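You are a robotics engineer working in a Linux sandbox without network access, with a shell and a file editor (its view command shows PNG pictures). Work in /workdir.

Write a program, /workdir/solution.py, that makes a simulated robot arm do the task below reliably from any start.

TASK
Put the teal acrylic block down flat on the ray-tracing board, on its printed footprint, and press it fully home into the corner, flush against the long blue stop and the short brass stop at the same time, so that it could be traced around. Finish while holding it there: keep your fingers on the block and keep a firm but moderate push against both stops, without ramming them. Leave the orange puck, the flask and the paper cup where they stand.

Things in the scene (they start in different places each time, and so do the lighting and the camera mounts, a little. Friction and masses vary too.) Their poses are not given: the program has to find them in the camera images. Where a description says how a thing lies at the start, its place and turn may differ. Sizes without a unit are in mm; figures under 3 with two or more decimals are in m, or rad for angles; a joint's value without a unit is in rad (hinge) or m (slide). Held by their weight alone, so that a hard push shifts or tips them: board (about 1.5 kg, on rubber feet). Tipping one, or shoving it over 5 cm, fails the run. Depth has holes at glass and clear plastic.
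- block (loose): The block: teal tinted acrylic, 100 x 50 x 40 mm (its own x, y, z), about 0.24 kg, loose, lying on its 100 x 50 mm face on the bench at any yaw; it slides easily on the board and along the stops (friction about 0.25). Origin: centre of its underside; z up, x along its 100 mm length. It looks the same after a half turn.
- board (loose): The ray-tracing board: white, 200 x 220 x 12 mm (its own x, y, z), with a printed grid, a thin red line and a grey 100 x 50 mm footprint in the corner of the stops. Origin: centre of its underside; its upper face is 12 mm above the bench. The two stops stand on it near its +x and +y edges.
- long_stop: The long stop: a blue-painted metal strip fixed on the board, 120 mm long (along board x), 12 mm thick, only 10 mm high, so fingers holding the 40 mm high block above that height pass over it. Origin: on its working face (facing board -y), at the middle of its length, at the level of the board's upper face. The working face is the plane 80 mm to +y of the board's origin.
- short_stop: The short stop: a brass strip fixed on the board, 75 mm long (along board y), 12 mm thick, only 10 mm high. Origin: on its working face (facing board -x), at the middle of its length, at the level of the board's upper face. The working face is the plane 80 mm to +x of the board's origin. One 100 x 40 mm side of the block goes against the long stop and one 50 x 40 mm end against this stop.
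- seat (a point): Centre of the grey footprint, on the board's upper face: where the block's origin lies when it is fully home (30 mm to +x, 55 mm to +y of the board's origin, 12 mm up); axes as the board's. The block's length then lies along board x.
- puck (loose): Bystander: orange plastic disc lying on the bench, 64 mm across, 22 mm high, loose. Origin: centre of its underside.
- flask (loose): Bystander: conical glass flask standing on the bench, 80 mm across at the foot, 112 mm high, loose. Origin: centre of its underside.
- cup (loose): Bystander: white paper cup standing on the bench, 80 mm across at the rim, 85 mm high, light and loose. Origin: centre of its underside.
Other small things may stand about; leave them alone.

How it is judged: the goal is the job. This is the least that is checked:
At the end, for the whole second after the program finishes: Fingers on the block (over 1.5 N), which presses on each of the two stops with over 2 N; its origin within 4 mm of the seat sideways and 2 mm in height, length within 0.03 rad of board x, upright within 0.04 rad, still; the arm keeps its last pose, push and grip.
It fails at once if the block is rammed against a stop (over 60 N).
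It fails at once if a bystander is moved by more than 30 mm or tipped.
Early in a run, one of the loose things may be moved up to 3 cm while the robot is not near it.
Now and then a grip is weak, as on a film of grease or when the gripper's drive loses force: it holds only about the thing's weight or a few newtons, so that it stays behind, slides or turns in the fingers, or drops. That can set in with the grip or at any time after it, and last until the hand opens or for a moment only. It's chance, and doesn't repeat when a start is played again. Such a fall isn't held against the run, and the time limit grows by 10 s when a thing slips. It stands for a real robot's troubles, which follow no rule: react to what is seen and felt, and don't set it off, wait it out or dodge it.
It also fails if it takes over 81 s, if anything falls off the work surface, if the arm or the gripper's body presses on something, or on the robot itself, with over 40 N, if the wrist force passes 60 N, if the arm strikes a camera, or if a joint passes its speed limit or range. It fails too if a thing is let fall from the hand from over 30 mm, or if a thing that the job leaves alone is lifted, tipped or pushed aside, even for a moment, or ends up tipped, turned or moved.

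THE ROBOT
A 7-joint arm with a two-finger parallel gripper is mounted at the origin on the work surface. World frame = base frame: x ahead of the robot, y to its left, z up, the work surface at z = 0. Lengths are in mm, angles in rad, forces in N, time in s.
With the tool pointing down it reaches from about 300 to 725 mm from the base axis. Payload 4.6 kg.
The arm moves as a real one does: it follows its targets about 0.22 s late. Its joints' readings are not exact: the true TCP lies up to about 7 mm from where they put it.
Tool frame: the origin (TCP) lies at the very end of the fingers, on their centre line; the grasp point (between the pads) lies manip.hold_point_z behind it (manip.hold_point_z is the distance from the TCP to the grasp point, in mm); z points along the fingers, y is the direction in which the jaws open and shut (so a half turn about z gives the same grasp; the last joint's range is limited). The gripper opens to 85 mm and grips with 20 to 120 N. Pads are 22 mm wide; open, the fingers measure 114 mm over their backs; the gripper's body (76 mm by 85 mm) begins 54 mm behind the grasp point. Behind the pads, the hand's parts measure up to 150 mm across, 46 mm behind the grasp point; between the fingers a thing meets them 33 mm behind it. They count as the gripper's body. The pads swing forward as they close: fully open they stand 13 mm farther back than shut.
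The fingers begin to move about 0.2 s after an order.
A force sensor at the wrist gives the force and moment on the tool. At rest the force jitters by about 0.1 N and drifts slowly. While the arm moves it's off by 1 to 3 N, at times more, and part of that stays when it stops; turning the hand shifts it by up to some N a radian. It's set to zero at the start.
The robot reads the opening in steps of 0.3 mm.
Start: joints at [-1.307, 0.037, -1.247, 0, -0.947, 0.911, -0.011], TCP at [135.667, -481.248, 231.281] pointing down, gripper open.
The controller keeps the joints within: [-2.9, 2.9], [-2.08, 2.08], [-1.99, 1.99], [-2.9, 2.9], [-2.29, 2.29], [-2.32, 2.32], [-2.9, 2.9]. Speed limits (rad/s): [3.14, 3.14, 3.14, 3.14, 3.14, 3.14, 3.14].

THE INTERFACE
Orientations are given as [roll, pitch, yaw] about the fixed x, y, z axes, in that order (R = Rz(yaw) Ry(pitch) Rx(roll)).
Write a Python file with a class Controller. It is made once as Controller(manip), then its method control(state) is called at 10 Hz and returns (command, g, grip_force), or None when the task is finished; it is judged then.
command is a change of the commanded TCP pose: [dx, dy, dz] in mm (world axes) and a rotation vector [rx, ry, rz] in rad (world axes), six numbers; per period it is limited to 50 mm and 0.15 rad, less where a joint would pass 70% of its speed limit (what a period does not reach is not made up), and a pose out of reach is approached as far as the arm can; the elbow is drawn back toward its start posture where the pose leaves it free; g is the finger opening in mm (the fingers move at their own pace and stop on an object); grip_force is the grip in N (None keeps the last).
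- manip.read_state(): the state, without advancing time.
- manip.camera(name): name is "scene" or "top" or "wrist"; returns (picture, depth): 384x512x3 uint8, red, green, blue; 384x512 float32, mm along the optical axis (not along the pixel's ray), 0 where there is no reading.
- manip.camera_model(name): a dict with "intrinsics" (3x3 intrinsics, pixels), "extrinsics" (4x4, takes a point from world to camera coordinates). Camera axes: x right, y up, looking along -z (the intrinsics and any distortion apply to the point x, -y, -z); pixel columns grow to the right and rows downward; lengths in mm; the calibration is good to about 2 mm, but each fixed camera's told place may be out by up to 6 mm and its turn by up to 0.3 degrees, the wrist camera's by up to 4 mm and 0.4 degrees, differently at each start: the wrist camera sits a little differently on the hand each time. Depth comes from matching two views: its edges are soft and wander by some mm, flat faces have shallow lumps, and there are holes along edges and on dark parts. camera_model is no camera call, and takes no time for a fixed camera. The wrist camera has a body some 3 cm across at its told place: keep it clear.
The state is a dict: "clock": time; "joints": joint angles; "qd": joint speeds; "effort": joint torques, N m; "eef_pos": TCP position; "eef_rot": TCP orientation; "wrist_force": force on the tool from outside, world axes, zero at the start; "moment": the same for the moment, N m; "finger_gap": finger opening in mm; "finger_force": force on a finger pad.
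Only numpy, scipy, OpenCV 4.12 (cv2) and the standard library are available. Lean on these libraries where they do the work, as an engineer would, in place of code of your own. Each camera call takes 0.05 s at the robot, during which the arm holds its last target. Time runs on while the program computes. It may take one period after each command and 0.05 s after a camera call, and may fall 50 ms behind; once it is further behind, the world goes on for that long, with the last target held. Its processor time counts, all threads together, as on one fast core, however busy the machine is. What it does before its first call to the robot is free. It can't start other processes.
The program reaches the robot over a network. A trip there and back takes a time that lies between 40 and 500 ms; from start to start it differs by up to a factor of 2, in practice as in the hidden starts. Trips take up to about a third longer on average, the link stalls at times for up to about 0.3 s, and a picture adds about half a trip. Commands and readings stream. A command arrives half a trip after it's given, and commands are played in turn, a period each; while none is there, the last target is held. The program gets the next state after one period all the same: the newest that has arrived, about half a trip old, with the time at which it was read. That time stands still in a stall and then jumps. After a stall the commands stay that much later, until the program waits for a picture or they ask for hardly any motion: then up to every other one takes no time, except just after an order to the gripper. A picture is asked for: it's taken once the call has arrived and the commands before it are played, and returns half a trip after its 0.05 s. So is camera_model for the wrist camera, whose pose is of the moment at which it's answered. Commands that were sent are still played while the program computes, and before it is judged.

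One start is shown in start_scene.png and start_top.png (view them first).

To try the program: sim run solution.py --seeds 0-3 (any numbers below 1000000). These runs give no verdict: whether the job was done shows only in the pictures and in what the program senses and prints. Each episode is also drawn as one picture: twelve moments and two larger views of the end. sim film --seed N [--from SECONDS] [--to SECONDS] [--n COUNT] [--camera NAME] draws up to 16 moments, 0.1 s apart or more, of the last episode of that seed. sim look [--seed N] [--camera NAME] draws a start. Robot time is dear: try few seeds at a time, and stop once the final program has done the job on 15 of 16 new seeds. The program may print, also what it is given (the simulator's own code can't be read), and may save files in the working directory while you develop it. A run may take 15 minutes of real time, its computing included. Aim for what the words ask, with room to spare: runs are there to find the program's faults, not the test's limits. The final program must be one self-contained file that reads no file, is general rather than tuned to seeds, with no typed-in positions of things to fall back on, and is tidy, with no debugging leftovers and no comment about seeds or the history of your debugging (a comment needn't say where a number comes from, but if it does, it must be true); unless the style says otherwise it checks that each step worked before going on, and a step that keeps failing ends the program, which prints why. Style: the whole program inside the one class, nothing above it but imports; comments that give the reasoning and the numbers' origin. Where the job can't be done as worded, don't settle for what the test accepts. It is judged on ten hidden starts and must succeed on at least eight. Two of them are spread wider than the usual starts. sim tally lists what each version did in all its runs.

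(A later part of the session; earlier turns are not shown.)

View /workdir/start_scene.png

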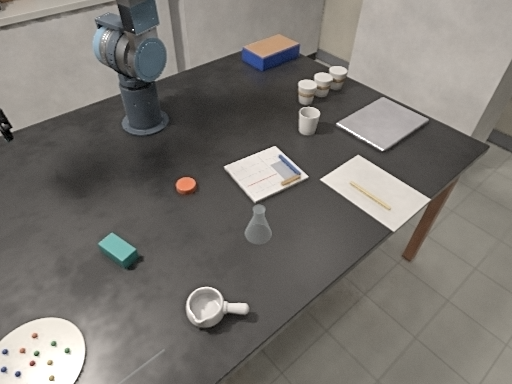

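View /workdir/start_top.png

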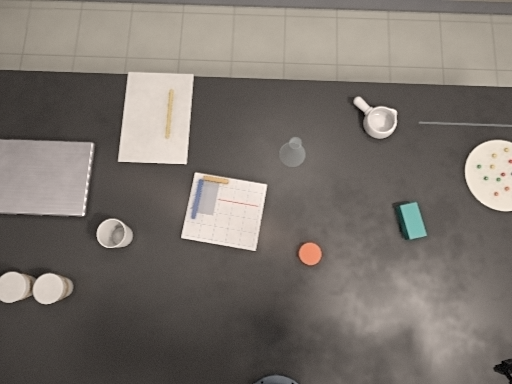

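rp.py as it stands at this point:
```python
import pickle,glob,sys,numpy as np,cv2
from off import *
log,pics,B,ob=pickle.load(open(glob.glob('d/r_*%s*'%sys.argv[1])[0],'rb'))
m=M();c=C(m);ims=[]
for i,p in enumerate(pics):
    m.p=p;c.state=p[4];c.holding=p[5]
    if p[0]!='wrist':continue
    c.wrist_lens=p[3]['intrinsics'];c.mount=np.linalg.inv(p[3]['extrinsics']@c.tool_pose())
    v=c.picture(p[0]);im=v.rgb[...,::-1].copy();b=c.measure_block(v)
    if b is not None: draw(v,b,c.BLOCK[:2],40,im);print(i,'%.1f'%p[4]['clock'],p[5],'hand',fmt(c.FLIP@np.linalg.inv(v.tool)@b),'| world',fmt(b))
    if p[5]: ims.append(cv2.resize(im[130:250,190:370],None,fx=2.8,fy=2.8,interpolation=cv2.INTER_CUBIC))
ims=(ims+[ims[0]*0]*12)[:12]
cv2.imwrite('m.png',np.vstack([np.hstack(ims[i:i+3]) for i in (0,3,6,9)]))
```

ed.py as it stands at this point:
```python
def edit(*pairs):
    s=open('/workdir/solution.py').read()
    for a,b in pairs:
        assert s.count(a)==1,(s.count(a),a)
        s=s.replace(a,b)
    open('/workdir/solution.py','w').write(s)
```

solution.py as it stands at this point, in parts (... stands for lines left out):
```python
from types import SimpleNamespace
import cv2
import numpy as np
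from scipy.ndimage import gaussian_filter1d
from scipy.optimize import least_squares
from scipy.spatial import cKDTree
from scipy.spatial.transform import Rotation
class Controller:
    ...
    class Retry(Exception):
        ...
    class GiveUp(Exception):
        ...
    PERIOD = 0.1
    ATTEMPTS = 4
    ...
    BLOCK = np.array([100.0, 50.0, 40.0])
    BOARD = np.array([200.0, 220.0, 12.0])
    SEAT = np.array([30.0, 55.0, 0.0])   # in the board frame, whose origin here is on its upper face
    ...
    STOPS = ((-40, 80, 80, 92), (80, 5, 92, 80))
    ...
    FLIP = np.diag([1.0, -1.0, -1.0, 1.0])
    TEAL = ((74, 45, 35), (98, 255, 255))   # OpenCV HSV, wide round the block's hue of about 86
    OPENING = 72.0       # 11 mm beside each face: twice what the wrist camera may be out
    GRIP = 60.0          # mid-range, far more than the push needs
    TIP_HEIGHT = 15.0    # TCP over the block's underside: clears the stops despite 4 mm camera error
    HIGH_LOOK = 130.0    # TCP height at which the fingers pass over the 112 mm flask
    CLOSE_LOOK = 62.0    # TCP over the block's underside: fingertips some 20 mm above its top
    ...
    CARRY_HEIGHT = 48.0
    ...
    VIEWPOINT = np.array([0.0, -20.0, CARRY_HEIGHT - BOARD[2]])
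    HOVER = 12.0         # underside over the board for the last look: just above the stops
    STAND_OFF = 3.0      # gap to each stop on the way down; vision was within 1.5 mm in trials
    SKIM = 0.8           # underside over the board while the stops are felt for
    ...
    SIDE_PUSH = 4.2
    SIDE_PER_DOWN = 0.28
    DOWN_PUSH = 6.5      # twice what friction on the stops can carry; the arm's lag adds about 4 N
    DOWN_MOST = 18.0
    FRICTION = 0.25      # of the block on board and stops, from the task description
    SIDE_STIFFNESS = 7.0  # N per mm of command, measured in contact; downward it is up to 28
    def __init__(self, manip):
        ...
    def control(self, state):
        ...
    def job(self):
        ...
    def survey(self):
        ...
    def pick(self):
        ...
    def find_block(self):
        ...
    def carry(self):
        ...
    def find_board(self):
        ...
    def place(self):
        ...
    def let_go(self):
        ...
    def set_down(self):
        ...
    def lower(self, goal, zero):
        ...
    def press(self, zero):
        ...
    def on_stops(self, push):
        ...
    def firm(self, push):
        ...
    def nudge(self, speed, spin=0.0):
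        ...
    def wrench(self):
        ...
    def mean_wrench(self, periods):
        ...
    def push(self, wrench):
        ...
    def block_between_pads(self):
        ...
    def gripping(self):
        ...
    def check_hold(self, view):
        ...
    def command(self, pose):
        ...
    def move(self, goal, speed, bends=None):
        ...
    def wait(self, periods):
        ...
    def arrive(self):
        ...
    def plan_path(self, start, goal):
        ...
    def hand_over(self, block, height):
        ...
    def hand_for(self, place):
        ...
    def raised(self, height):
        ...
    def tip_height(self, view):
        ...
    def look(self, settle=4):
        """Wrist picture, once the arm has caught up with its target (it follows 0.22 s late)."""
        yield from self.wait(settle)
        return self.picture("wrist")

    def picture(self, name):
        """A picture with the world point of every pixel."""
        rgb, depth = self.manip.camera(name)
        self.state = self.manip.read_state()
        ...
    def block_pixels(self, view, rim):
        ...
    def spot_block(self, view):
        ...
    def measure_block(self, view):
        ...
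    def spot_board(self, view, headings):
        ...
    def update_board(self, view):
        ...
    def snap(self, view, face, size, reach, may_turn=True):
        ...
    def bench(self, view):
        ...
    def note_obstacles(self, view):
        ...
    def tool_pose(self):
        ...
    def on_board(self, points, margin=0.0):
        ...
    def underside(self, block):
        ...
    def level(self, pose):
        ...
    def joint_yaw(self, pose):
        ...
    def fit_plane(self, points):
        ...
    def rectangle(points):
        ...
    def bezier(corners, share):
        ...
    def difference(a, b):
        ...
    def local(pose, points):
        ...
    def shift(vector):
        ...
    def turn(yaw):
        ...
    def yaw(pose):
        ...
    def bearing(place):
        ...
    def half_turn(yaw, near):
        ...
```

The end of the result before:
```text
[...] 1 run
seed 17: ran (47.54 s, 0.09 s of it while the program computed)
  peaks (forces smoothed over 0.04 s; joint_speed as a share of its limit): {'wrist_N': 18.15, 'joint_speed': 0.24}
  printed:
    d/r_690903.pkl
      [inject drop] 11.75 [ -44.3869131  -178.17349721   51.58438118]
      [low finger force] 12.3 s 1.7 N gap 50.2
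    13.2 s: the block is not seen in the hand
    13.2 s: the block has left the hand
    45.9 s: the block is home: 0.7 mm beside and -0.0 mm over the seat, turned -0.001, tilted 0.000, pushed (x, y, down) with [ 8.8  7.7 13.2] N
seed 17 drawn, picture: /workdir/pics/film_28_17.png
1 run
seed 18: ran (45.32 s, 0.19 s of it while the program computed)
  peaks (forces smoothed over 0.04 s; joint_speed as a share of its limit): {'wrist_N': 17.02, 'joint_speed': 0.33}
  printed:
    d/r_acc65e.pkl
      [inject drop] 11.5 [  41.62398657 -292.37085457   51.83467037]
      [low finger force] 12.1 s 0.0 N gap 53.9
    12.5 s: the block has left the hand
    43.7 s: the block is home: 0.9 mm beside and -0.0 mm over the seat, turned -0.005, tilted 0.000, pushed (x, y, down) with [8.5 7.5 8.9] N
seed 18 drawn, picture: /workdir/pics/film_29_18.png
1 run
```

```bash
cd /workdir; for f in b1dc7d 690903 acc65e; do python3 rp.py $f | cut -c1-160 | sed -n '3,9p'; done; sim film --seed 16 --from 11.6 --to 26 --n 16 --camera wrist
```

View /workdir/pics/film_27_16.png

```text
3 8.9 True hand [ -0.414   0.674 -15.443] yaw 0.0000 n [-0.     0.012] | world [ 430.19  -210.702   17.531] yaw 0.6204 n [-0.007  0.009]
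4 14.4 False hand [ -24.785  -98.168 -113.19 ] yaw 0.0566 n [ 0.007 -0.28 ] | world [538.004 103.823  15.443] yaw -0.1108 n [-0.042 -0.288]
5 15.7 False hand [  -0.282   -9.357 -116.067] yaw -0.0928 n [-0.036 -0.295] | world [537.422 101.369  14.191] yaw -0.1114 n [-0.042 -0.295]
6 17.1 False hand [ -0.031  -2.032 -62.708] yaw -0.0026 n [-0.006  0.003] | world [537.181  99.454  13.308] yaw -0.1150 n [-0.048 -0.29 ]
7 20.6 True hand [ -0.782   1.217 -15.759] yaw -0.0026 n [ 0.002 -0.002] | world [536.576 100.855  25.054] yaw -0.1169 n [-0.047 -0.292]
8 22.7 True hand [ -0.57   1.21 -15.78] yaw 0.0000 n [ 0.001 -0.001] | world [578.505 198.794  54.178] yaw -0.1724 n [-0.001  0.   ]
9 25.4 True hand [ -0.565   1.554 -15.786] yaw -0.0000 n [ 0.001 -0.003] | world [624.685 271.335  32.31 ] yaw -0.1161 n [-0.013 -0.002]
3 9.5 True hand [ -0.818   1.123 -15.165] yaw 0.0000 n [-0.013  0.002] | world [ 460.046 -185.438   17.806] yaw -0.7070 n [-0.009  0.01 ]
4 13.2 True hand [ -9.748 -21.2   -50.346] yaw 0.0000 n [-0.027  0.002] | world [564.431  91.115  19.009] yaw -0.0875 n [-0.015  0.002]
5 15.2 False hand [  -8.213  -20.99  -110.544] yaw -0.0337 n [-0.027  0.002] | world [565.09   91.505  19.558] yaw -0.1210 n [-0.014  0.002]
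6 16.4 False hand [  14.217   -1.087 -111.148] yaw -0.0367 n [-0.014  0.002] | world [564.427  90.336  19.09 ] yaw -0.1188 n [-0.015  0.003]
7 18.0 False hand [ -0.078   0.949 -62.878] yaw -0.0030 n [-0.014 -0.001] | world [564.551  91.096  18.624] yaw -0.1218 n [-0.014  0.001]
8 21.9 True hand [ -0.853   1.169 -15.232] yaw 0.0000 n [-0.013  0.002] | world [563.861  92.182  30.518] yaw -0.1218 n [-0.013  0.004]
9 23.7 True hand [ -0.583   1.204 -15.243] yaw 0.0000 n [-0.014  0.001] | world [603.076 123.144  55.398] yaw -0.1223 n [-0.001 -0.001]
3 9.6 True hand [ -0.32   -0.345 -15.239] yaw 0.0000 n [-0.007  0.009] | world [ 481.421 -135.684   18.052] yaw 0.4555 n [-0.011  0.004]
picture: /workdir/pics/part_2_16.png
Traceback (most recent call last):
  File "/workdir/rp.py", line 9, in <module>
    v=c.picture(p[0]);im=v.rgb[...,::-1].copy();b=c.measure_block(v)
                                                  ~~~~~~~~~~~~~~~^^^
  File "/workdir/solution.py", line 542, in measure_block
    raise self.GiveUp("the block has toppled onto a narrow face")
solution.Controller.GiveUp: the block has toppled onto a narrow face
```

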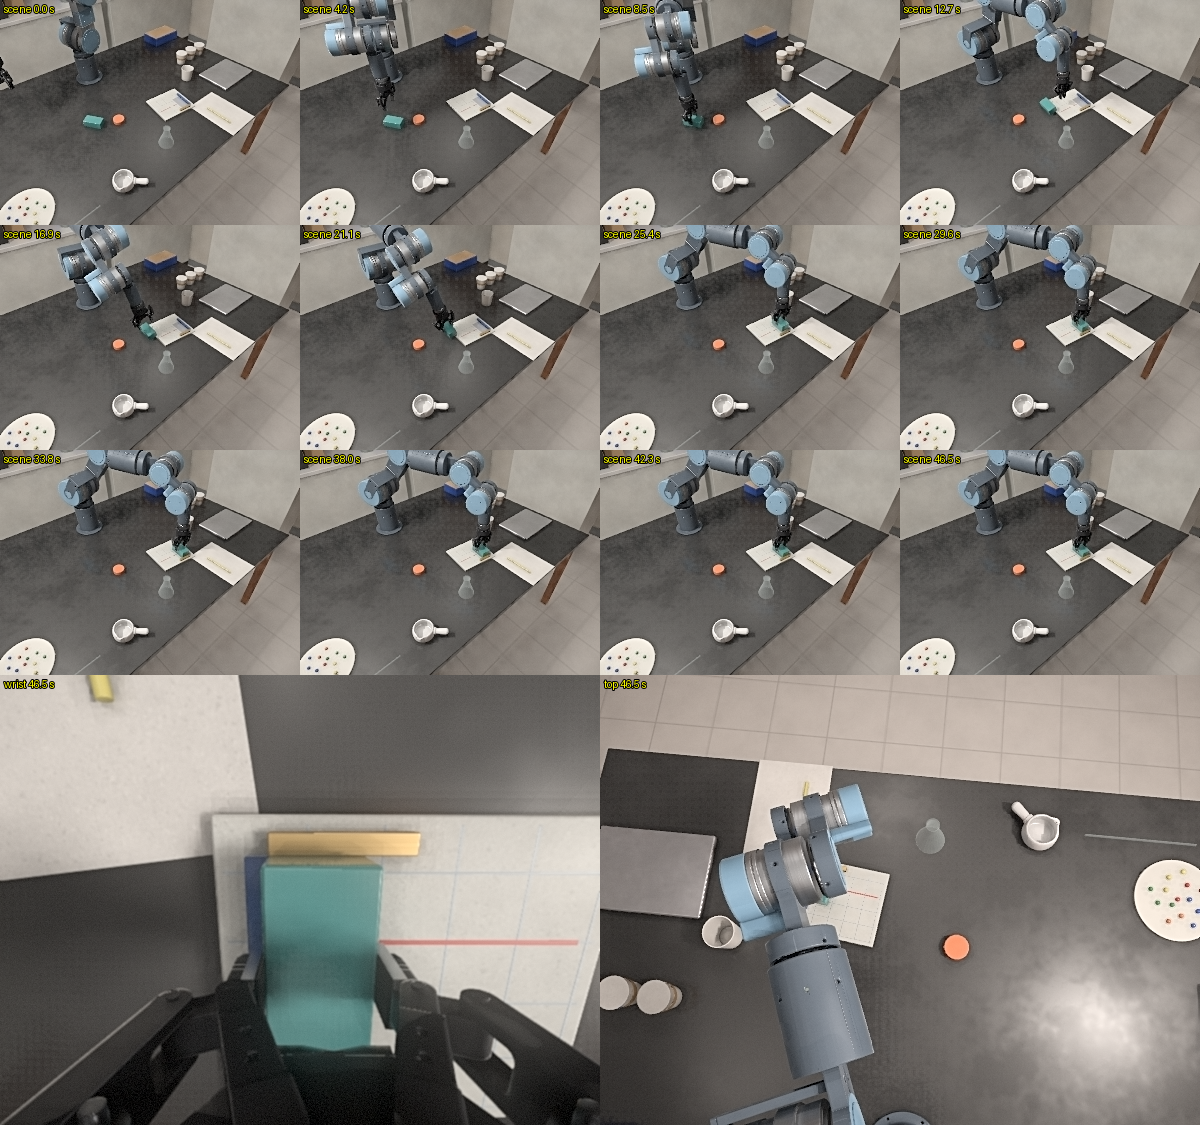

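```bash
cd /workdir; python3 - <<'E'
from ed import edit
edit(('raise self.GiveUp("the block has toppled onto a narrow face")','raise self.Retry("the block seems to lie on a narrow face, from which it cannot be set flat")'),
('''        yield from self.wait(settle)
        return self.picture("wrist")
''','''        yield from self.wait(settle)
        view = self.picture("wrist")
        if abs(self.state["qd"]).max() < 0.005 and self.difference(view.tool, self.target)[0] > 4:
            # At rest but not there: the controller has cut a move short, at the edge of the reach.
            self.target = view.tool
        return view
'''))
import numpy as np
from scipy.spatial import cKDTree
print(cKDTree(np.empty((0,2))).query(np.zeros((2,3,2)),distance_upper_bound=5)[0])
E
cat solution.py; python3 -m pyflakes solution.py; awk 'length>115' solution.py
```

```text
[[inf inf inf]
 [inf inf inf]]
from types import SimpleNamespace

import cv2
import numpy as np
from scipy.ndimage import gaussian_filter1d
from scipy.optimize import least_squares
from scipy.spatial import cKDTree
from scipy.spatial.transform import Rotation


class Controller:
    """Puts the teal block into the corner of the board's stops and holds it there.

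    The top camera gives the rough layout. The wrist camera then measures block and board
    in the same picture, so that the errors of its mount and of the joints cancel. The last
    millimetres are done by force. Every step is checked; when one fails the block is set
    down, found again and gripped anew.

    The job is a generator that yields one command per period. Poses are 4x4 matrices in the
    world frame; units are mm, rad, N and s.
    """

    class Retry(Exception):
        """A step failed in a way that a fresh grip may cure."""

    class GiveUp(Exception):
        """The job cannot go on."""

    PERIOD = 0.1
    ATTEMPTS = 4

    # Sizes from the task description.
    BLOCK = np.array([100.0, 50.0, 40.0])
    BOARD = np.array([200.0, 220.0, 12.0])
    SEAT = np.array([30.0, 55.0, 0.0])   # in the board frame, whose origin here is on its upper face
    # The stops as (x, y, x, y) boxes on the board; the pictures show that both run up to the corner.
    STOPS = ((-40, 80, 80, 92), (80, 5, 92, 80))
    # Hand over block: the same x, with y and z reversed, so the jaws close across the 50 mm width.
    FLIP = np.diag([1.0, -1.0, -1.0, 1.0])

    TEAL = ((74, 45, 35), (98, 255, 255))   # OpenCV HSV, wide round the block's hue of about 86

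    OPENING = 72.0       # 11 mm beside each face: twice what the wrist camera may be out
    GRIP = 60.0          # mid-range, far more than the push needs
    TIP_HEIGHT = 15.0    # TCP over the block's underside: clears the stops despite 4 mm camera error
    HIGH_LOOK = 130.0    # TCP height at which the fingers pass over the 112 mm flask
    CLOSE_LOOK = 62.0    # TCP over the block's underside: fingertips some 20 mm above its top
    # Underside over the bench in transit. A block that slides down leaves the pads (after 21 mm)
    # before it can catch on the puck or a stop (22 mm high), and has too short a fall to topple.
    CARRY_HEIGHT = 48.0
    # The carried block's place over the board from which both stops and the edges are in view.
    VIEWPOINT = np.array([0.0, -20.0, CARRY_HEIGHT - BOARD[2]])
    HOVER = 12.0         # underside over the board for the last look: just above the stops
    STAND_OFF = 3.0      # gap to each stop on the way down; vision was within 1.5 mm in trials
    SKIM = 0.8           # underside over the board while the stops are felt for

    # The board limits the push: in trials it slid at 0.4 to 0.55 times its load (about 15 N plus
    # the downward push). At 0.4 that is 4.2 N on each stop, plus 0.28 N for each N downward.
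    SIDE_PUSH = 4.2
    SIDE_PER_DOWN = 0.28
    DOWN_PUSH = 6.5      # twice what friction on the stops can carry; the arm's lag adds about 4 N
    DOWN_MOST = 18.0
    FRICTION = 0.25      # of the block on board and stops, from the task description
    SIDE_STIFFNESS = 7.0  # N per mm of command, measured in contact; downward it is up to 28

    def __init__(self, manip):
        self.manip = manip
        self.state = None
        self.target = None       # the commanded TCP pose: the sum of all commands sent
        self.opening = self.OPENING
        self.holding = False
        self.mount = None        # wrist camera in the tool frame
        self.wrist_lens = None
        self.board = None
        self.block = None
        self.in_hand = None      # block in the tool frame
        self.obstacles = np.empty((0, 3))
        self.steps = self.job()

    def control(self, state):
        self.state = state
        command = next(self.steps, None)
        return None if command is None else (command, self.opening, self.GRIP)

    # ------------------------------------------------------------------ the job

    def job(self):
        try:
            self.survey()
            for _ in range(self.ATTEMPTS):
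                try:
                    yield from self.pick()
                    yield from self.carry()
                    yield from self.place()
                    return
                except self.Retry as why:
                    print(f"{self.state['clock']:.1f} s: {why}")
                    yield from self.let_go()
            raise self.GiveUp(f"{self.ATTEMPTS} attempts failed")
        except self.GiveUp as why:
            print(f"Giving up: {why}")

    def survey(self):
        """Rough places of block, board and obstacles, while the arm is out of the picture."""
        self.target = self.tool_pose()
        # Asking for the wrist camera's pose costs a trip, so it is asked once and then carried along.
        model = self.manip.camera_model("wrist")
        self.wrist_lens = model["intrinsics"]
        self.mount = np.linalg.inv(model["extrinsics"] @ self.target)
        for name in ("top", "scene"):
            view = self.picture(name)
            self.block, self.board = self.spot_block(view), self.spot_board(view, range(0, 360, 5))
            if self.block is not None and self.board is not None:
                self.note_obstacles(view)
                self.block[2, 3] = 0.0
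                return
        raise self.GiveUp("the fixed cameras do not show both the block and the board")

    def pick(self):
        """Measure the block from just above it, then grip it across its middle."""
        if self.block is None or np.linalg.norm((self.block - self.target)[:2, 3]) > 40:
            yield from self.find_block()
        # The block may have been moved, so look until the hand is seen to be over it.
        for _ in range(3):
            above = self.hand_over(self.block, self.CLOSE_LOOK)
            yield from self.move(above, 150)
            view = yield from self.look()
            self.block = self.measure_block(view)
            if self.block is None:
                raise self.Retry("the block is not under the hand")
            distance, angle = self.difference(above, self.hand_over(self.block, self.CLOSE_LOOK))
            if distance < 6 and angle < 0.08:
                break
        else:
            raise self.Retry("the block does not stay under the hand")
        if not self.on_board(self.underside(self.block)).any():
            # The bench under the block gives the board's height better than a fixed camera does.
            self.board[2, 3] = self.block[2, 3] + self.BOARD[2]

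        grasp = self.hand_over(self.block, self.tip_height(view))
        yield from self.move(grasp, 80)
        yield from self.arrive()
        self.opening = 0.0
        for _ in range(20):
            yield from self.wait(1)
            if self.state["finger_gap"] < self.BLOCK[1] + 1.5:
                break
        yield from self.wait(2)
        self.holding = self.block_between_pads()
        if not self.gripping():
            raise self.Retry(f"the fingers closed to {self.state['finger_gap']:.0f} mm "
                             f"with {self.state['finger_force']:.0f} N")
        self.in_hand = np.linalg.inv(grasp) @ self.block

    def find_block(self):
        """Bring the wrist camera over the block, high enough to clear everything on the bench."""
        if self.block is None:
            yield from self.move(self.raised(self.HIGH_LOOK), 150)
            yield from self.wait(4)
            for name in ("wrist", "scene", "top"):
                self.block = self.spot_block(self.picture(name))
                if self.block is not None:
                    break
            else:
                raise self.GiveUp("no camera shows the block")
        above = self.hand_over(self.block, 0.0)
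        above[2, 3] = self.HIGH_LOOK
        yield from self.move(above, 350)
        view = yield from self.look()
        self.block = self.measure_block(view)
        if self.block is None:
            raise self.Retry("the block is not where it was seen")
        self.note_obstacles(view)

    def carry(self):
        """Lift the block and bring it over the board, unless it lies beside the seat already."""
        seat = self.board @ self.shift(self.SEAT)
        distance, angle = self.difference(self.block, seat)
        if distance < 20 and angle < 0.1:
            return
        # A weak grip shows in a short lift, from which the block is still safely set down.
        yield from self.move(self.raised(self.target[2, 3] + self.HOVER), 50)
        self.check_hold((yield from self.look()))

        goal = self.hand_for(self.VIEWPOINT)
        yield from self.move(self.raised(goal[2, 3]), 100)
        bends, clear = self.plan_path(self.target[:3, 3], goal[:3, 3])
        if clear:
            yield from self.move(goal, 250, bends)
        else:
            up = self.shift([0, 0, self.HIGH_LOOK - self.CARRY_HEIGHT])
            for pose in (up @ self.target, up @ goal, goal):
                yield from self.move(pose, 200)

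        yield from self.find_board()

    def find_board(self):
        """Look for the board afresh, as it may have been moved, and measure it from over its middle."""
        for _ in range(3):
            view = yield from self.look()
            board = self.spot_board(view, np.degrees(self.yaw(self.board)) + np.arange(-24, 25, 2))
            if board is None:
                raise self.GiveUp("the board is not under the hand")
            self.board = board
            self.check_hold(view)
            goal = self.hand_for(self.VIEWPOINT)
            if self.difference(goal, self.target)[0] < 18:
                self.update_board(view)
                return
            yield from self.move(goal, 80)
        raise self.GiveUp("the board does not stay in one place")

    def place(self):
        """Bring the block down just short of the corner, press it home and check the result."""
        beside = self.SEAT - [self.STAND_OFF, self.STAND_OFF, 0]
        yield from self.move(self.hand_for(beside + [0, 0, self.HOVER]), 80)
        view = yield from self.look()
        self.check_hold(view)
        self.update_board(view)
        # The sensor's offset changes with every large move, so it is taken here, at rest.
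        zero = yield from self.mean_wrench(4)
        yield from self.lower(self.hand_for(beside + [0, 0, self.SKIM]), zero)
        yield from self.press(zero)

        view = yield from self.look(0)
        self.check_hold(view)
        self.update_board(view)
        error = np.linalg.inv(self.board @ self.shift(self.SEAT)) @ view.tool @ self.in_hand
        sideways, height = np.linalg.norm(error[:2, 3]), error[2, 3]
        tilt, yaw = np.arccos(min(error[2, 2], 1.0)), self.yaw(error)
        push = self.push((yield from self.mean_wrench(3)) - zero)
        report = (f"{sideways:.1f} mm beside and {height:.1f} mm over the seat, turned {yaw:.3f}, "
                  f"tilted {tilt:.3f}, pushed (x, y, down) with {np.round(push, 1)} N")
        seated = sideways < 3 and abs(height) < 1.5 and abs(yaw) < 0.025 and tilt < 0.025
        if not (seated and self.firm(push) and self.gripping()):
            raise self.Retry(f"the block is not home: {report}")
        print(f"{self.state['clock']:.1f} s: the block is home: {report}")

    def let_go(self):
        """Set down whatever is still held and open the hand, ready for a new grip."""
        self.block = None
        if self.holding:
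            try:
                self.block = yield from self.set_down()
            except self.Retry as why:
                print(f"{self.state['clock']:.1f} s: {why}")
        self.holding = False
        self.opening = self.OPENING
        if self.block is None:
            # The fingers may have shut above a fallen block: back off at once.
            yield self.command(self.raised(self.target[2, 3] + 15))
            yield from self.wait(4)
        else:
            yield from self.wait(7)
            yield from self.move(self.raised(self.block[2, 3] + self.CLOSE_LOOK), 120)

    def set_down(self):
        """Lower the block, however it hangs, onto what is under it. Returns where it will lie."""
        seat = self.board @ self.shift(self.SEAT)
        if np.linalg.norm((self.target - seat)[:2, 3]) < 20:
            # Away from the stops, so that the next grip cannot squeeze the block against them.
            away = self.board[:3, :3] @ [-6.0, -6.0, 0.0]
            yield from self.move(self.shift(away) @ self.target, 30)
        block = self.measure_block((yield from self.look(3)))
        yield from self.wait(1)   # notices a block that fell during the picture
        if block is None:
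            raise self.GiveUp("the block is in the hand but cannot be seen, so it is not safe to let go")
        corners = self.underside(block)
        floor = self.board[2, 3] - (0.0 if self.on_board(corners).any() else self.BOARD[2])
        descent = corners[:, 2].min() - floor - 3   # stop 3 mm short: the arm is stiff
        if descent > 0:
            yield from self.move(self.raised(self.target[2, 3] - descent), 40)
        block = self.level(block)
        block[2, 3] = floor
        return block

    # ------------------------------------------------------------------ contact

    def lower(self, goal, zero):
        """Come down to the goal, ready to meet the board early should the block have slid.

        The arm stops some 0.7 s after a contact begins. At 28 N/mm, 2.5 mm/s keeps that under 50 N.
        """
        above = goal.copy()
        above[2, 3] = self.target[2, 3]
        yield from self.move(above, 30)
        while (left := self.target[2, 3] - goal[2, 3]) > 0.05:
            if self.push(self.wrench() - zero)[2] > 1.5:
                yield self.command(self.raised(self.target[2, 3] + 3))
                raise self.Retry("the block touched down early")
            yield from self.nudge([0, 0, min(2.5, left / self.PERIOD)])

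    def press(self, zero):
        """Feel for both stops, then press down and build up the push, all under force control.

        The stops come first because, with the block loaded down, its friction on the board would
        feel just like a stop.
        """
        start = self.target
        # A push that has not built up after this travel is giving way, in the grip or under the
        # board. The extra mm allow for the vision error, the arm's spring and 1 mm of stiction.
        limit = np.array([self.STAND_OFF + 5, self.STAND_OFF + 5, self.SKIM + 3.5])
        wrench = self.wrench() - zero
        cornered, calm, loaded = False, 0, 0
        for _ in range(180):
            wrench += 0.6 * (self.wrench() - zero - wrench)
            push = self.push(wrench)
            side, down = push[:2], push[2]
            wanted = self.SIDE_PUSH + self.SIDE_PER_DOWN * np.clip(down, 0, 14)
            touching = cornered | (self.on_stops(push) > 1.0)
            # A block that meets the long stop with one corner feels a twist of 50 mm times the
< truncated lines 314-482 >
...re("wrist")
        if abs(self.state["qd"]).max() < 0.005 and self.difference(view.tool, self.target)[0] > 4:
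            # At rest but not there: the controller has cut a move short, at the edge of the reach.
            self.target = view.tool
        return view

    def picture(self, name):
        """A picture with the world point of every pixel."""
        rgb, depth = self.manip.camera(name)
        self.state = self.manip.read_state()
        tool = self.tool_pose()
        if name == "wrist":
            lens, camera = self.wrist_lens, tool @ self.mount
        else:
            model = self.manip.camera_model(name)
            lens, camera = model["intrinsics"], np.linalg.inv(model["extrinsics"])
        rows, cols = np.indices(depth.shape, dtype=np.float32)
        rays = np.dstack([(cols - lens[0, 2]) / lens[0, 0], (lens[1, 2] - rows) / lens[1, 1], -np.ones_like(rows)])
        rays = (rays.reshape(-1, 3) @ camera[:3, :3].T).reshape(rays.shape)
        return SimpleNamespace(rgb=rgb, hsv=cv2.cvtColor(rgb, cv2.COLOR_RGB2HSV), depth=depth, valid=depth > 0,
                               lens=lens, camera=camera, tool=tool, rays=rays,
                               points=camera[:3, 3] + rays * depth[..., None])

    def block_pixels(self, view, rim):
        """Mask of the block, or None: the largest teal patch of its size within the arm's reach.

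        A rim is left out, as it may carry the background's depth.
        """
        teal = cv2.inRange(view.hsv, *self.TEAL)
        _, labels, stats, _ = cv2.connectedComponentsWithStats(teal)
        inner = (cv2.erode(teal, np.ones((2 * rim + 1,) * 2, np.uint8)) > 0) & view.valid
        for label in 1 + np.argsort(-stats[1:, cv2.CC_STAT_AREA])[:8]:
            pixels = inner & (labels == label)
            if pixels.sum() >= 40:
                points = view.points[pixels]
                centre, (length, width), _ = self.rectangle(points)
                on_bench = np.linalg.norm(centre) < 820 and 0 < np.median(points[:, 2]) < 220
                if on_bench and 40 < length < 150 and width > 20:
                    return pixels
        return None

    def spot_block(self, view):
        """Rough pose of the block from any camera, or None."""
        pixels = self.block_pixels(view, rim=1)
        if pixels is None:
            return None
        centre, _, yaw = self.rectangle(view.points[pixels])
        return self.shift([*centre, 0.0]) @ self.turn(self.half_turn(yaw, self.bearing(centre)))

    def measure_block(self, view):
        """Pose of the block from a wrist picture, or None: tilt and height from depth, the rest from edges."""
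        pixels = self.block_pixels(view, rim=4)
        if pixels is None:
            return None
        face = self.fit_plane(view.points[pixels])
        # Glare may wash out the colour, so the upper face is whatever adjoins in the same plane.
        points = self.local(face, view.points)
        flat = view.valid & (abs(points[..., 2]) < 2.5)
        patches = cv2.morphologyEx(flat.astype(np.uint8), cv2.MORPH_CLOSE, np.ones((3, 3), np.uint8))
        patches = cv2.morphologyEx(patches, cv2.MORPH_OPEN, np.ones((11, 11), np.uint8))
        labels = cv2.connectedComponents(patches)[1]
        label = np.bincount(labels[pixels]).argmax()
        if label == 0:
            return None
        centre, (length, width), yaw = self.rectangle(points[flat & (labels == label)])
        if not self.holding and length > 90 and width < 43:
            raise self.Retry("the block seems to lie on a narrow face, from which it cannot be set flat")
        # In the hand the pads fix the yaw, and better than the short edges left in view do.
        hand_yaw = self.yaw(view.tool)
        yaw = hand_yaw if self.holding else self.half_turn(yaw, hand_yaw)
        # The hand may hide the near end, never the one under the camera: measure from that.
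        face = face @ self.shift([*centre, 0.0]) @ self.turn(yaw)
        face = face @ self.shift([min(length - self.BLOCK[0], 0) / 2, 0, 0])
        for _ in range(2):
            face, _ = self.snap(view, face, self.BLOCK[:2], 4.0, may_turn=not self.holding)
        return face @ self.shift([0, 0, -self.BLOCK[2]])

    def spot_board(self, view, headings):
        """Rough pose of the board, or None: its relief is matched at each heading (in degrees).

        Shape is used rather than colour, which glare washes out of the stops.
        """
        cell, half = 5.0, 34   # the template's half width in cells takes the board at any heading
        bench = self.bench(view)
        x, y, z = self.local(bench, view.points[view.valid]).T
        low = (z > -10) & (z < 32) & (np.linalg.norm(view.points[view.valid][:, :2], axis=1) < 850)
        x, y, z = x[low], y[low], z[low]
        corner = np.array([x.min(), y.min()]) - half * cell
        cols, rows = np.round((np.c_[x, y] - corner) / cell).astype(int).T
        shape = (rows.max() + half + 1, cols.max() + half + 1)
        index = np.ravel_multi_index((rows, cols), shape)
        total, count = (np.bincount(index, w, np.prod(shape)).reshape(shape) for w in (z, None))
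        height = total / np.maximum(count, 1)
        # Each cell votes for the nearest level: bench (0), board (12) or stop (22). Unseen ones abstain.
        plate = np.select([count == 0, height < 6, height < 17], [0, -1, 1], 0).astype(np.float32)
        ridge = (height >= 17).astype(np.float32)

        u, v = np.meshgrid(*[np.arange(-half, half + 1) * cell] * 2)
        best, most = None, 0.3 * np.prod(self.BOARD[:2]) / cell ** 2
        for yaw in np.radians(headings):
            a, b = u * np.cos(yaw) + v * np.sin(yaw), v * np.cos(yaw) - u * np.sin(yaw)
            outside = np.maximum(abs(a) - self.BOARD[0] / 2, abs(b) - self.BOARD[1] / 2)
            stops = np.any([(a > x0) & (b > y0) & (a < x1) & (b < y1) for x0, y0, x1, y1 in self.STOPS], axis=0)
            # The stops are small but they alone tell the board's four sides apart, hence their weight.
            score = sum(cv2.matchTemplate(votes, template.astype(np.float32), cv2.TM_CCORR)
                        for votes, template in ((plate, np.select([stops, outside < 0, outside < 16], [0, 1, -1])),
                                                (ridge, np.select([stops, outside < 0], [4, -1]))))
            _, peak, _, place = cv2.minMaxLoc(score)
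            if peak > most:
                origin = corner + cell * (np.array(place) + half)
                best, most = bench @ self.shift([*origin, self.BOARD[2]]) @ self.turn(yaw), peak
        return None if best is None else self.level(best)

    def update_board(self, view):
        """Refine the board's pose in a wrist picture: its plane from depth, the rest from its outline."""
        guess = self.board
        points = view.points[::3, ::3][view.valid[::3, ::3]]
        x, y, z = self.local(guess, points).T
        face = (abs(x + 8) < 80) & (abs(y + 14) < 84) & (abs(z) < 9)   # inside the stops and the edges
        if face.sum() < 300:
            raise self.Retry("the board is not under the hand")
        plane = self.fit_plane(points[face])
        origin = self.local(plane, guess[:3, 3]) * [1, 1, 0]
        board = plane @ self.shift(origin) @ self.turn(self.yaw(guess))
        for reach in (10.0, 4.0):
            board, found = self.snap(view, board, self.BOARD[:2], reach)
        if min(found) < 8:
            raise self.Retry("the board's edges are not where they were expected")
        self.board = board

    def snap(self, view, face, size, reach, may_turn=True):
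        """Slide and turn a rectangle in its plane onto the picture's edges.

        Within reach mm of the outline, the depth tells where the face ends, give or take a mm or
        two; a change of colour near there gives the exact place. Returns the new pose and how
        many points of the ends and of the sides agree with it.
        """
        along = np.linspace(-0.42, 0.42, 30)[:, None]
        outward = np.array([[1, 0], [-1, 0], [0, 1], [0, -1]])
        points = np.vstack([(n / 2 + along * n[::-1]) * size for n in outward])
        normals = np.repeat(outward, len(along), axis=0)
        step = 0.2
        offsets = np.arange(-reach - 1, reach + 1, step)
        probes = points[:, None] + offsets[:, None] * normals[:, None]
        seen = self.local(view.camera, probes @ face[:3, :2].T + face[:3, 3])
        distance = -seen[..., 2]
        cols = (view.lens[0, 2] + view.lens[0, 0] * seen[..., 0] / distance).astype(np.float32)
        rows = (view.lens[1, 2] - view.lens[1, 1] * seen[..., 1] / distance).astype(np.float32)
        colour = cv2.remap(view.rgb.astype(np.float32), cols, rows, cv2.INTER_LINEAR)
        depth = cv2.remap(view.depth, cols, rows, cv2.INTER_NEAREST)
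        change = np.linalg.norm(gaussian_filter1d(colour, 0.5 / step, axis=1, order=1), axis=2) / step
        # Leave out what lies outside the picture or behind the hand.
        in_picture = (cols > 0) & (cols < view.depth.shape[1] - 1) & (rows > 0) & (rows < view.depth.shape[0] - 1)
        hidden = (depth > 0) & (depth < distance - 16)
        on_face = np.where(depth > 0, depth < distance + 4, 0.5)   # holes count half
        brink = offsets[0] + step * on_face.sum(axis=1)
        use = in_picture.all(axis=1) & ~hidden.any(axis=1) & (abs(brink) < reach)
        if not use.any():
            return face, (0, 0)
        change *= np.exp(-0.5 * ((offsets - brink[:, None]) / 1.5) ** 2)
        found = np.where(change.max(axis=1) > 10, offsets[change.argmax(axis=1)], brink)
        points, normals, found = points[use], normals[use], found[use]
        slope = np.c_[normals, may_turn * (points[:, 0] * normals[:, 1] - points[:, 1] * normals[:, 0])]
        fix = np.zeros(3)
        for loss in ("soft_l1", "cauchy"):
            fix = least_squares(lambda q: slope @ q - found, fix, jac=lambda q: slope.copy(), loss=loss,
                                f_scale=0.7, x_scale=[1, 1, 0.01]).x
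        agree = abs(slope @ fix - found) < 1.5
        return face @ self.shift([*fix[:2], 0.0]) @ self.turn(fix[2]), abs(normals[agree]).sum(axis=0)

    def bench(self, view):
        """The bench as this camera sees it, some mm off z = 0: the lowest large surface near there."""
        points = view.points[::4, ::4][view.valid[::4, ::4]]
        points = points[abs(points[:, 2] - 5) < 20]
        return self.fit_plane(points[abs(points[:, 2] - np.percentile(points[:, 2], 20)) < 7])

    def note_obstacles(self, view):
        """Remember what stands on the bench, other than block and board, as x, y and height."""
        height = self.local(self.bench(view), view.points)[..., 2]
        kernel = np.ones((3, 3), np.uint8)
        # Above 125 mm there is only the robot itself, whose blurred edges must be left out too.
        robot = cv2.dilate((view.valid & (height > 125)).astype(np.uint8), kernel, iterations=6) > 0
        raised = (view.valid & (height > 15) & ~robot).astype(np.uint8)
        raised = cv2.morphologyEx(raised, cv2.MORPH_OPEN, kernel) > 0
        # Glass leaves a large hole in the depth: take it for something tall, where its rays meet the bench.
        glass = cv2.morphologyEx((~view.valid & ~robot).astype(np.uint8), cv2.MORPH_OPEN, kernel, iterations=3) > 0
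        rays = view.rays[glass]
        feet = view.camera[:3, 3] - rays * view.camera[2, 3] / rays[:, 2:]
        things = np.vstack([np.c_[view.points[raised][:, :2], height[raised]], feet * [1, 1, 0] + [0, 0, 120]])
        on_block = (abs(self.local(self.block, things)[:, :2]) < self.BLOCK[:2] / 2 + 18).all(axis=1)
        things = things[~on_block & ~self.on_board(things, margin=25)]
        self.obstacles = np.vstack([self.obstacles, np.unique(np.round(things / 8), axis=0) * 8])

    # ------------------------------------------------------------------ geometry

    def tool_pose(self):
        pose = self.shift(self.state["eef_pos"])
        pose[:3, :3] = Rotation.from_euler("xyz", self.state["eef_rot"]).as_matrix()
        return pose

    def on_board(self, points, margin=0.0):
        return (abs(self.local(self.board, points)[..., :2]) < self.BOARD[:2] / 2 + margin).all(axis=-1)

    def underside(self, block):
        corners = np.array([[1, 1], [1, -1], [-1, 1], [-1, -1]]) * self.BLOCK[:2] / 2
        return corners @ block[:3, :2].T + block[:3, 3]

    def level(self, pose):
        return self.shift(pose[:3, 3]) @ self.turn(self.yaw(pose))

    def joint_yaw(self, pose):
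        """Yaw, counted from the direction of the arm, where the last joint is in mid-range."""
        bearing = self.bearing(pose[:2, 3])
        return bearing + (self.yaw(pose) - bearing + np.pi) % (2 * np.pi) - np.pi

    def fit_plane(self, points):
        """Frame on the plane through most of the points, with x close to the world's."""
        points = points[::max(1, len(points) // 3000)]
        centre = points.mean(axis=0)
        terms = np.c_[points[:, :2] - centre[:2], np.ones(len(points))]
        keep = np.ones(len(points), bool)
        for _ in range(5):
            fit = np.linalg.lstsq(terms[keep], points[keep, 2], rcond=None)[0]
            miss = abs(terms @ fit - points[:, 2])
            keep = miss <= 3 * np.median(miss)
        plane = self.shift([*centre[:2], fit[2]])
        plane[:3, :3] = Rotation.align_vectors([[-fit[0], -fit[1], 1]], [[0, 0, 1]])[0].as_matrix()
        return plane

    @staticmethod
    def rectangle(points):
        """Centre, (length, width) and direction of the smallest rectangle round points, seen from above."""
        centre, (a, b), degrees = cv2.minAreaRect(points[:, :2].astype(np.float32))
        return np.array(centre), (max(a, b), min(a, b)), np.radians(degrees + (90 if b > a else 0))

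    @staticmethod
    def bezier(corners, share):
        weights = np.stack([(1 - share) ** 3, 3 * share * (1 - share) ** 2,
                            3 * share ** 2 * (1 - share), share ** 3], axis=-1)
        return weights @ corners

    @staticmethod
    def difference(a, b):
        """Distance and angle between two poses."""
        return np.linalg.norm((a - b)[:3, 3]), Rotation.from_matrix(a[:3, :3].T @ b[:3, :3]).magnitude()

    @staticmethod
    def local(pose, points):
        return (points - pose[:3, 3]) @ pose[:3, :3]

    @staticmethod
    def shift(vector):
        pose = np.eye(4)
        pose[:3, 3] = vector
        return pose

    @staticmethod
    def turn(yaw):
        pose = np.eye(4)
        pose[:2, :2] = [[np.cos(yaw), -np.sin(yaw)], [np.sin(yaw), np.cos(yaw)]]
        return pose

    @staticmethod
    def yaw(pose):
        return np.arctan2(pose[1, 0], pose[0, 0])

    @staticmethod
    def bearing(place):
        return np.arctan2(place[1], place[0])

    @staticmethod
    def half_turn(yaw, near):
        """Of yaw and yaw + pi, the one closer to near."""
        return near + (yaw - near + np.pi / 2) % np.pi - np.pi / 2
```

```bash
cd /workdir; python3 - <<'E'
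from ed import edit
edit(('''leaves the pads (after 21 mm)
    # before it can catch on the puck or a stop (22 mm high), and has too short a fall to topple.''','''leaves the pads (after some 21 mm)
    # before it can catch on the puck or a stop (22 mm high), and is unlikely to topple in the fall.'''),
('SIDE_STIFFNESS = 7.0  # N per mm of command, measured in contact; downward it is up to 28','SIDE_STIFFNESS = 7.0  # N per mm of command: 5 to 10 measured in contact, and up to 28 downward'),
('''        glass = cv2.morphologyEx((~view.valid & ~robot).astype(np.uint8), cv2.MORPH_OPEN, kernel, iterations=3) > 0
''','''        holes = (~view.valid & ~robot).astype(np.uint8)
        glass = cv2.morphologyEx(holes, cv2.MORPH_OPEN, kernel, iterations=3) > 0
'''))
E
md5sum solution.py; sim run solution.py --seeds 100-107
```

```text
9e87aba1f3bc1209abf5df5cafff45a8  solution.py
seed 100: ran (43.63 s, 0.13 s of it while the program computed)
  peaks (forces smoothed over 0.04 s; joint_speed as a share of its limit): {'wrist_N': 14.81, 'joint_speed': 0.39}
  printed:
    10.2 s: the block has slid 11.4 mm and turned 0.00 in the hand
    41.9 s: the block is home: 0.4 mm beside and -0.1 mm over the seat, turned 0.004, tilted 0.003, pushed (x, y, down) with [9.  6.7 9.8] N
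seed 101: ran (67.48 s, 0.15 s of it while the program computed)
  peaks (forces smoothed over 0.04 s; joint_speed as a share of its limit): {'wrist_N': 21.21, 'joint_speed': 0.22}
  printed:
    38.4 s: the push gives way at [3.2 7.8 7.2] N (x, y, down)
    66.0 s: the block is home: 0.7 mm beside and -0.0 mm over the seat, turned 0.003, tilted 0.001, pushed (x, y, down) with [ 7.7  7.6 14.1] N
seed 102: ran (67.18 s, 0.25 s of it while the program computed)
  peaks (forces smoothed over 0.04 s; joint_speed as a share of its limit): {'wrist_N': 16.05, 'joint_speed': 0.24}
  printed:
    41.0 s: the push gives way at [3.6 8.3 3.8] N (x, y, down)
    65.6 s: the block is home: 0.6 mm beside and -0.1 mm over the seat, turned -0.002, tilted 0.001, pushed (x, y, down) with [ 8.8  8.3 10.1] N
seed 103: ran (37.93 s, 0.12 s of it while the program computed)
  peaks (forces smoothed over 0.04 s; joint_speed as a share of its limit): {'wrist_N': 17.73, 'joint_speed': 0.28}
  printed:
    36.3 s: the block is home: 0.5 mm beside and 0.1 mm over the seat, turned 0.002, tilted 0.001, pushed (x, y, down) with [ 9.9  7.1 10.3] N
seed 104: ran (35.52 s, 0.22 s of it while the program computed)
  peaks (forces smoothed over 0.04 s; joint_speed as a share of its limit): {'wrist_N': 18.08, 'joint_speed': 0.23}
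  printed:
    33.9 s: the block is home: 0.5 mm beside and 0.0 mm over the seat, turned 0.004, tilted 0.001, pushed (x, y, down) with [ 7.6  7.1 10.6] N
seed 105: ran (36.4 s, 0.24 s of it while the program computed)
  peaks (forces smoothed over 0.04 s; joint_speed as a share of its limit): {'wrist_N': 14.89, 'joint_speed': 0.19}
  printed:
    34.8 s: the block is home: 0.5 mm beside and 0.1 mm over the seat, turned -0.006, tilted 0.002, pushed (x, y, down) with [8.8 7.6 9.3] N
seed 106: ran (34.59 s, 0.25 s of it while the program computed)
  peaks (forces smoothed over 0.04 s; joint_speed as a share of its limit): {'wrist_N': 17.59, 'joint_speed': 0.26}
  printed:
    33.1 s: the block is home: 0.5 mm beside and 0.1 mm over the seat, turned -0.004, tilted 0.002, pushed (x, y, down) with [7.5 6.7 9.2] N
seed 107: ran (36.96 s, 0.21 s of it while the program computed)
  peaks (forces smoothed over 0.04 s; joint_speed as a share of its limit): {'wrist_N': 14.04, 'joint_speed': 0.17}
  printed:
    35.5 s: the block is home: 0.8 mm beside and 0.0 mm over the seat, turned -0.006, tilted 0.002, pushed (x, y, down) with [8.4 6.9 8.7] N
seed 100 drawn, picture: /workdir/pics/film_37_100.png
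seed 101 drawn, picture: /workdir/pics/film_37_101.png
seed 102 drawn, picture: /workdir/pics/film_37_102.png
seed 103 drawn, picture: /workdir/pics/film_37_103.png
seed 104 drawn, picture: /workdir/pics/film_37_104.png
seed 105 drawn, picture: /workdir/pics/film_37_105.png
seed 106 drawn, picture: /workdir/pics/film_37_106.png
seed 107 drawn, picture: /workdir/pics/film_37_107.png
8 run
```

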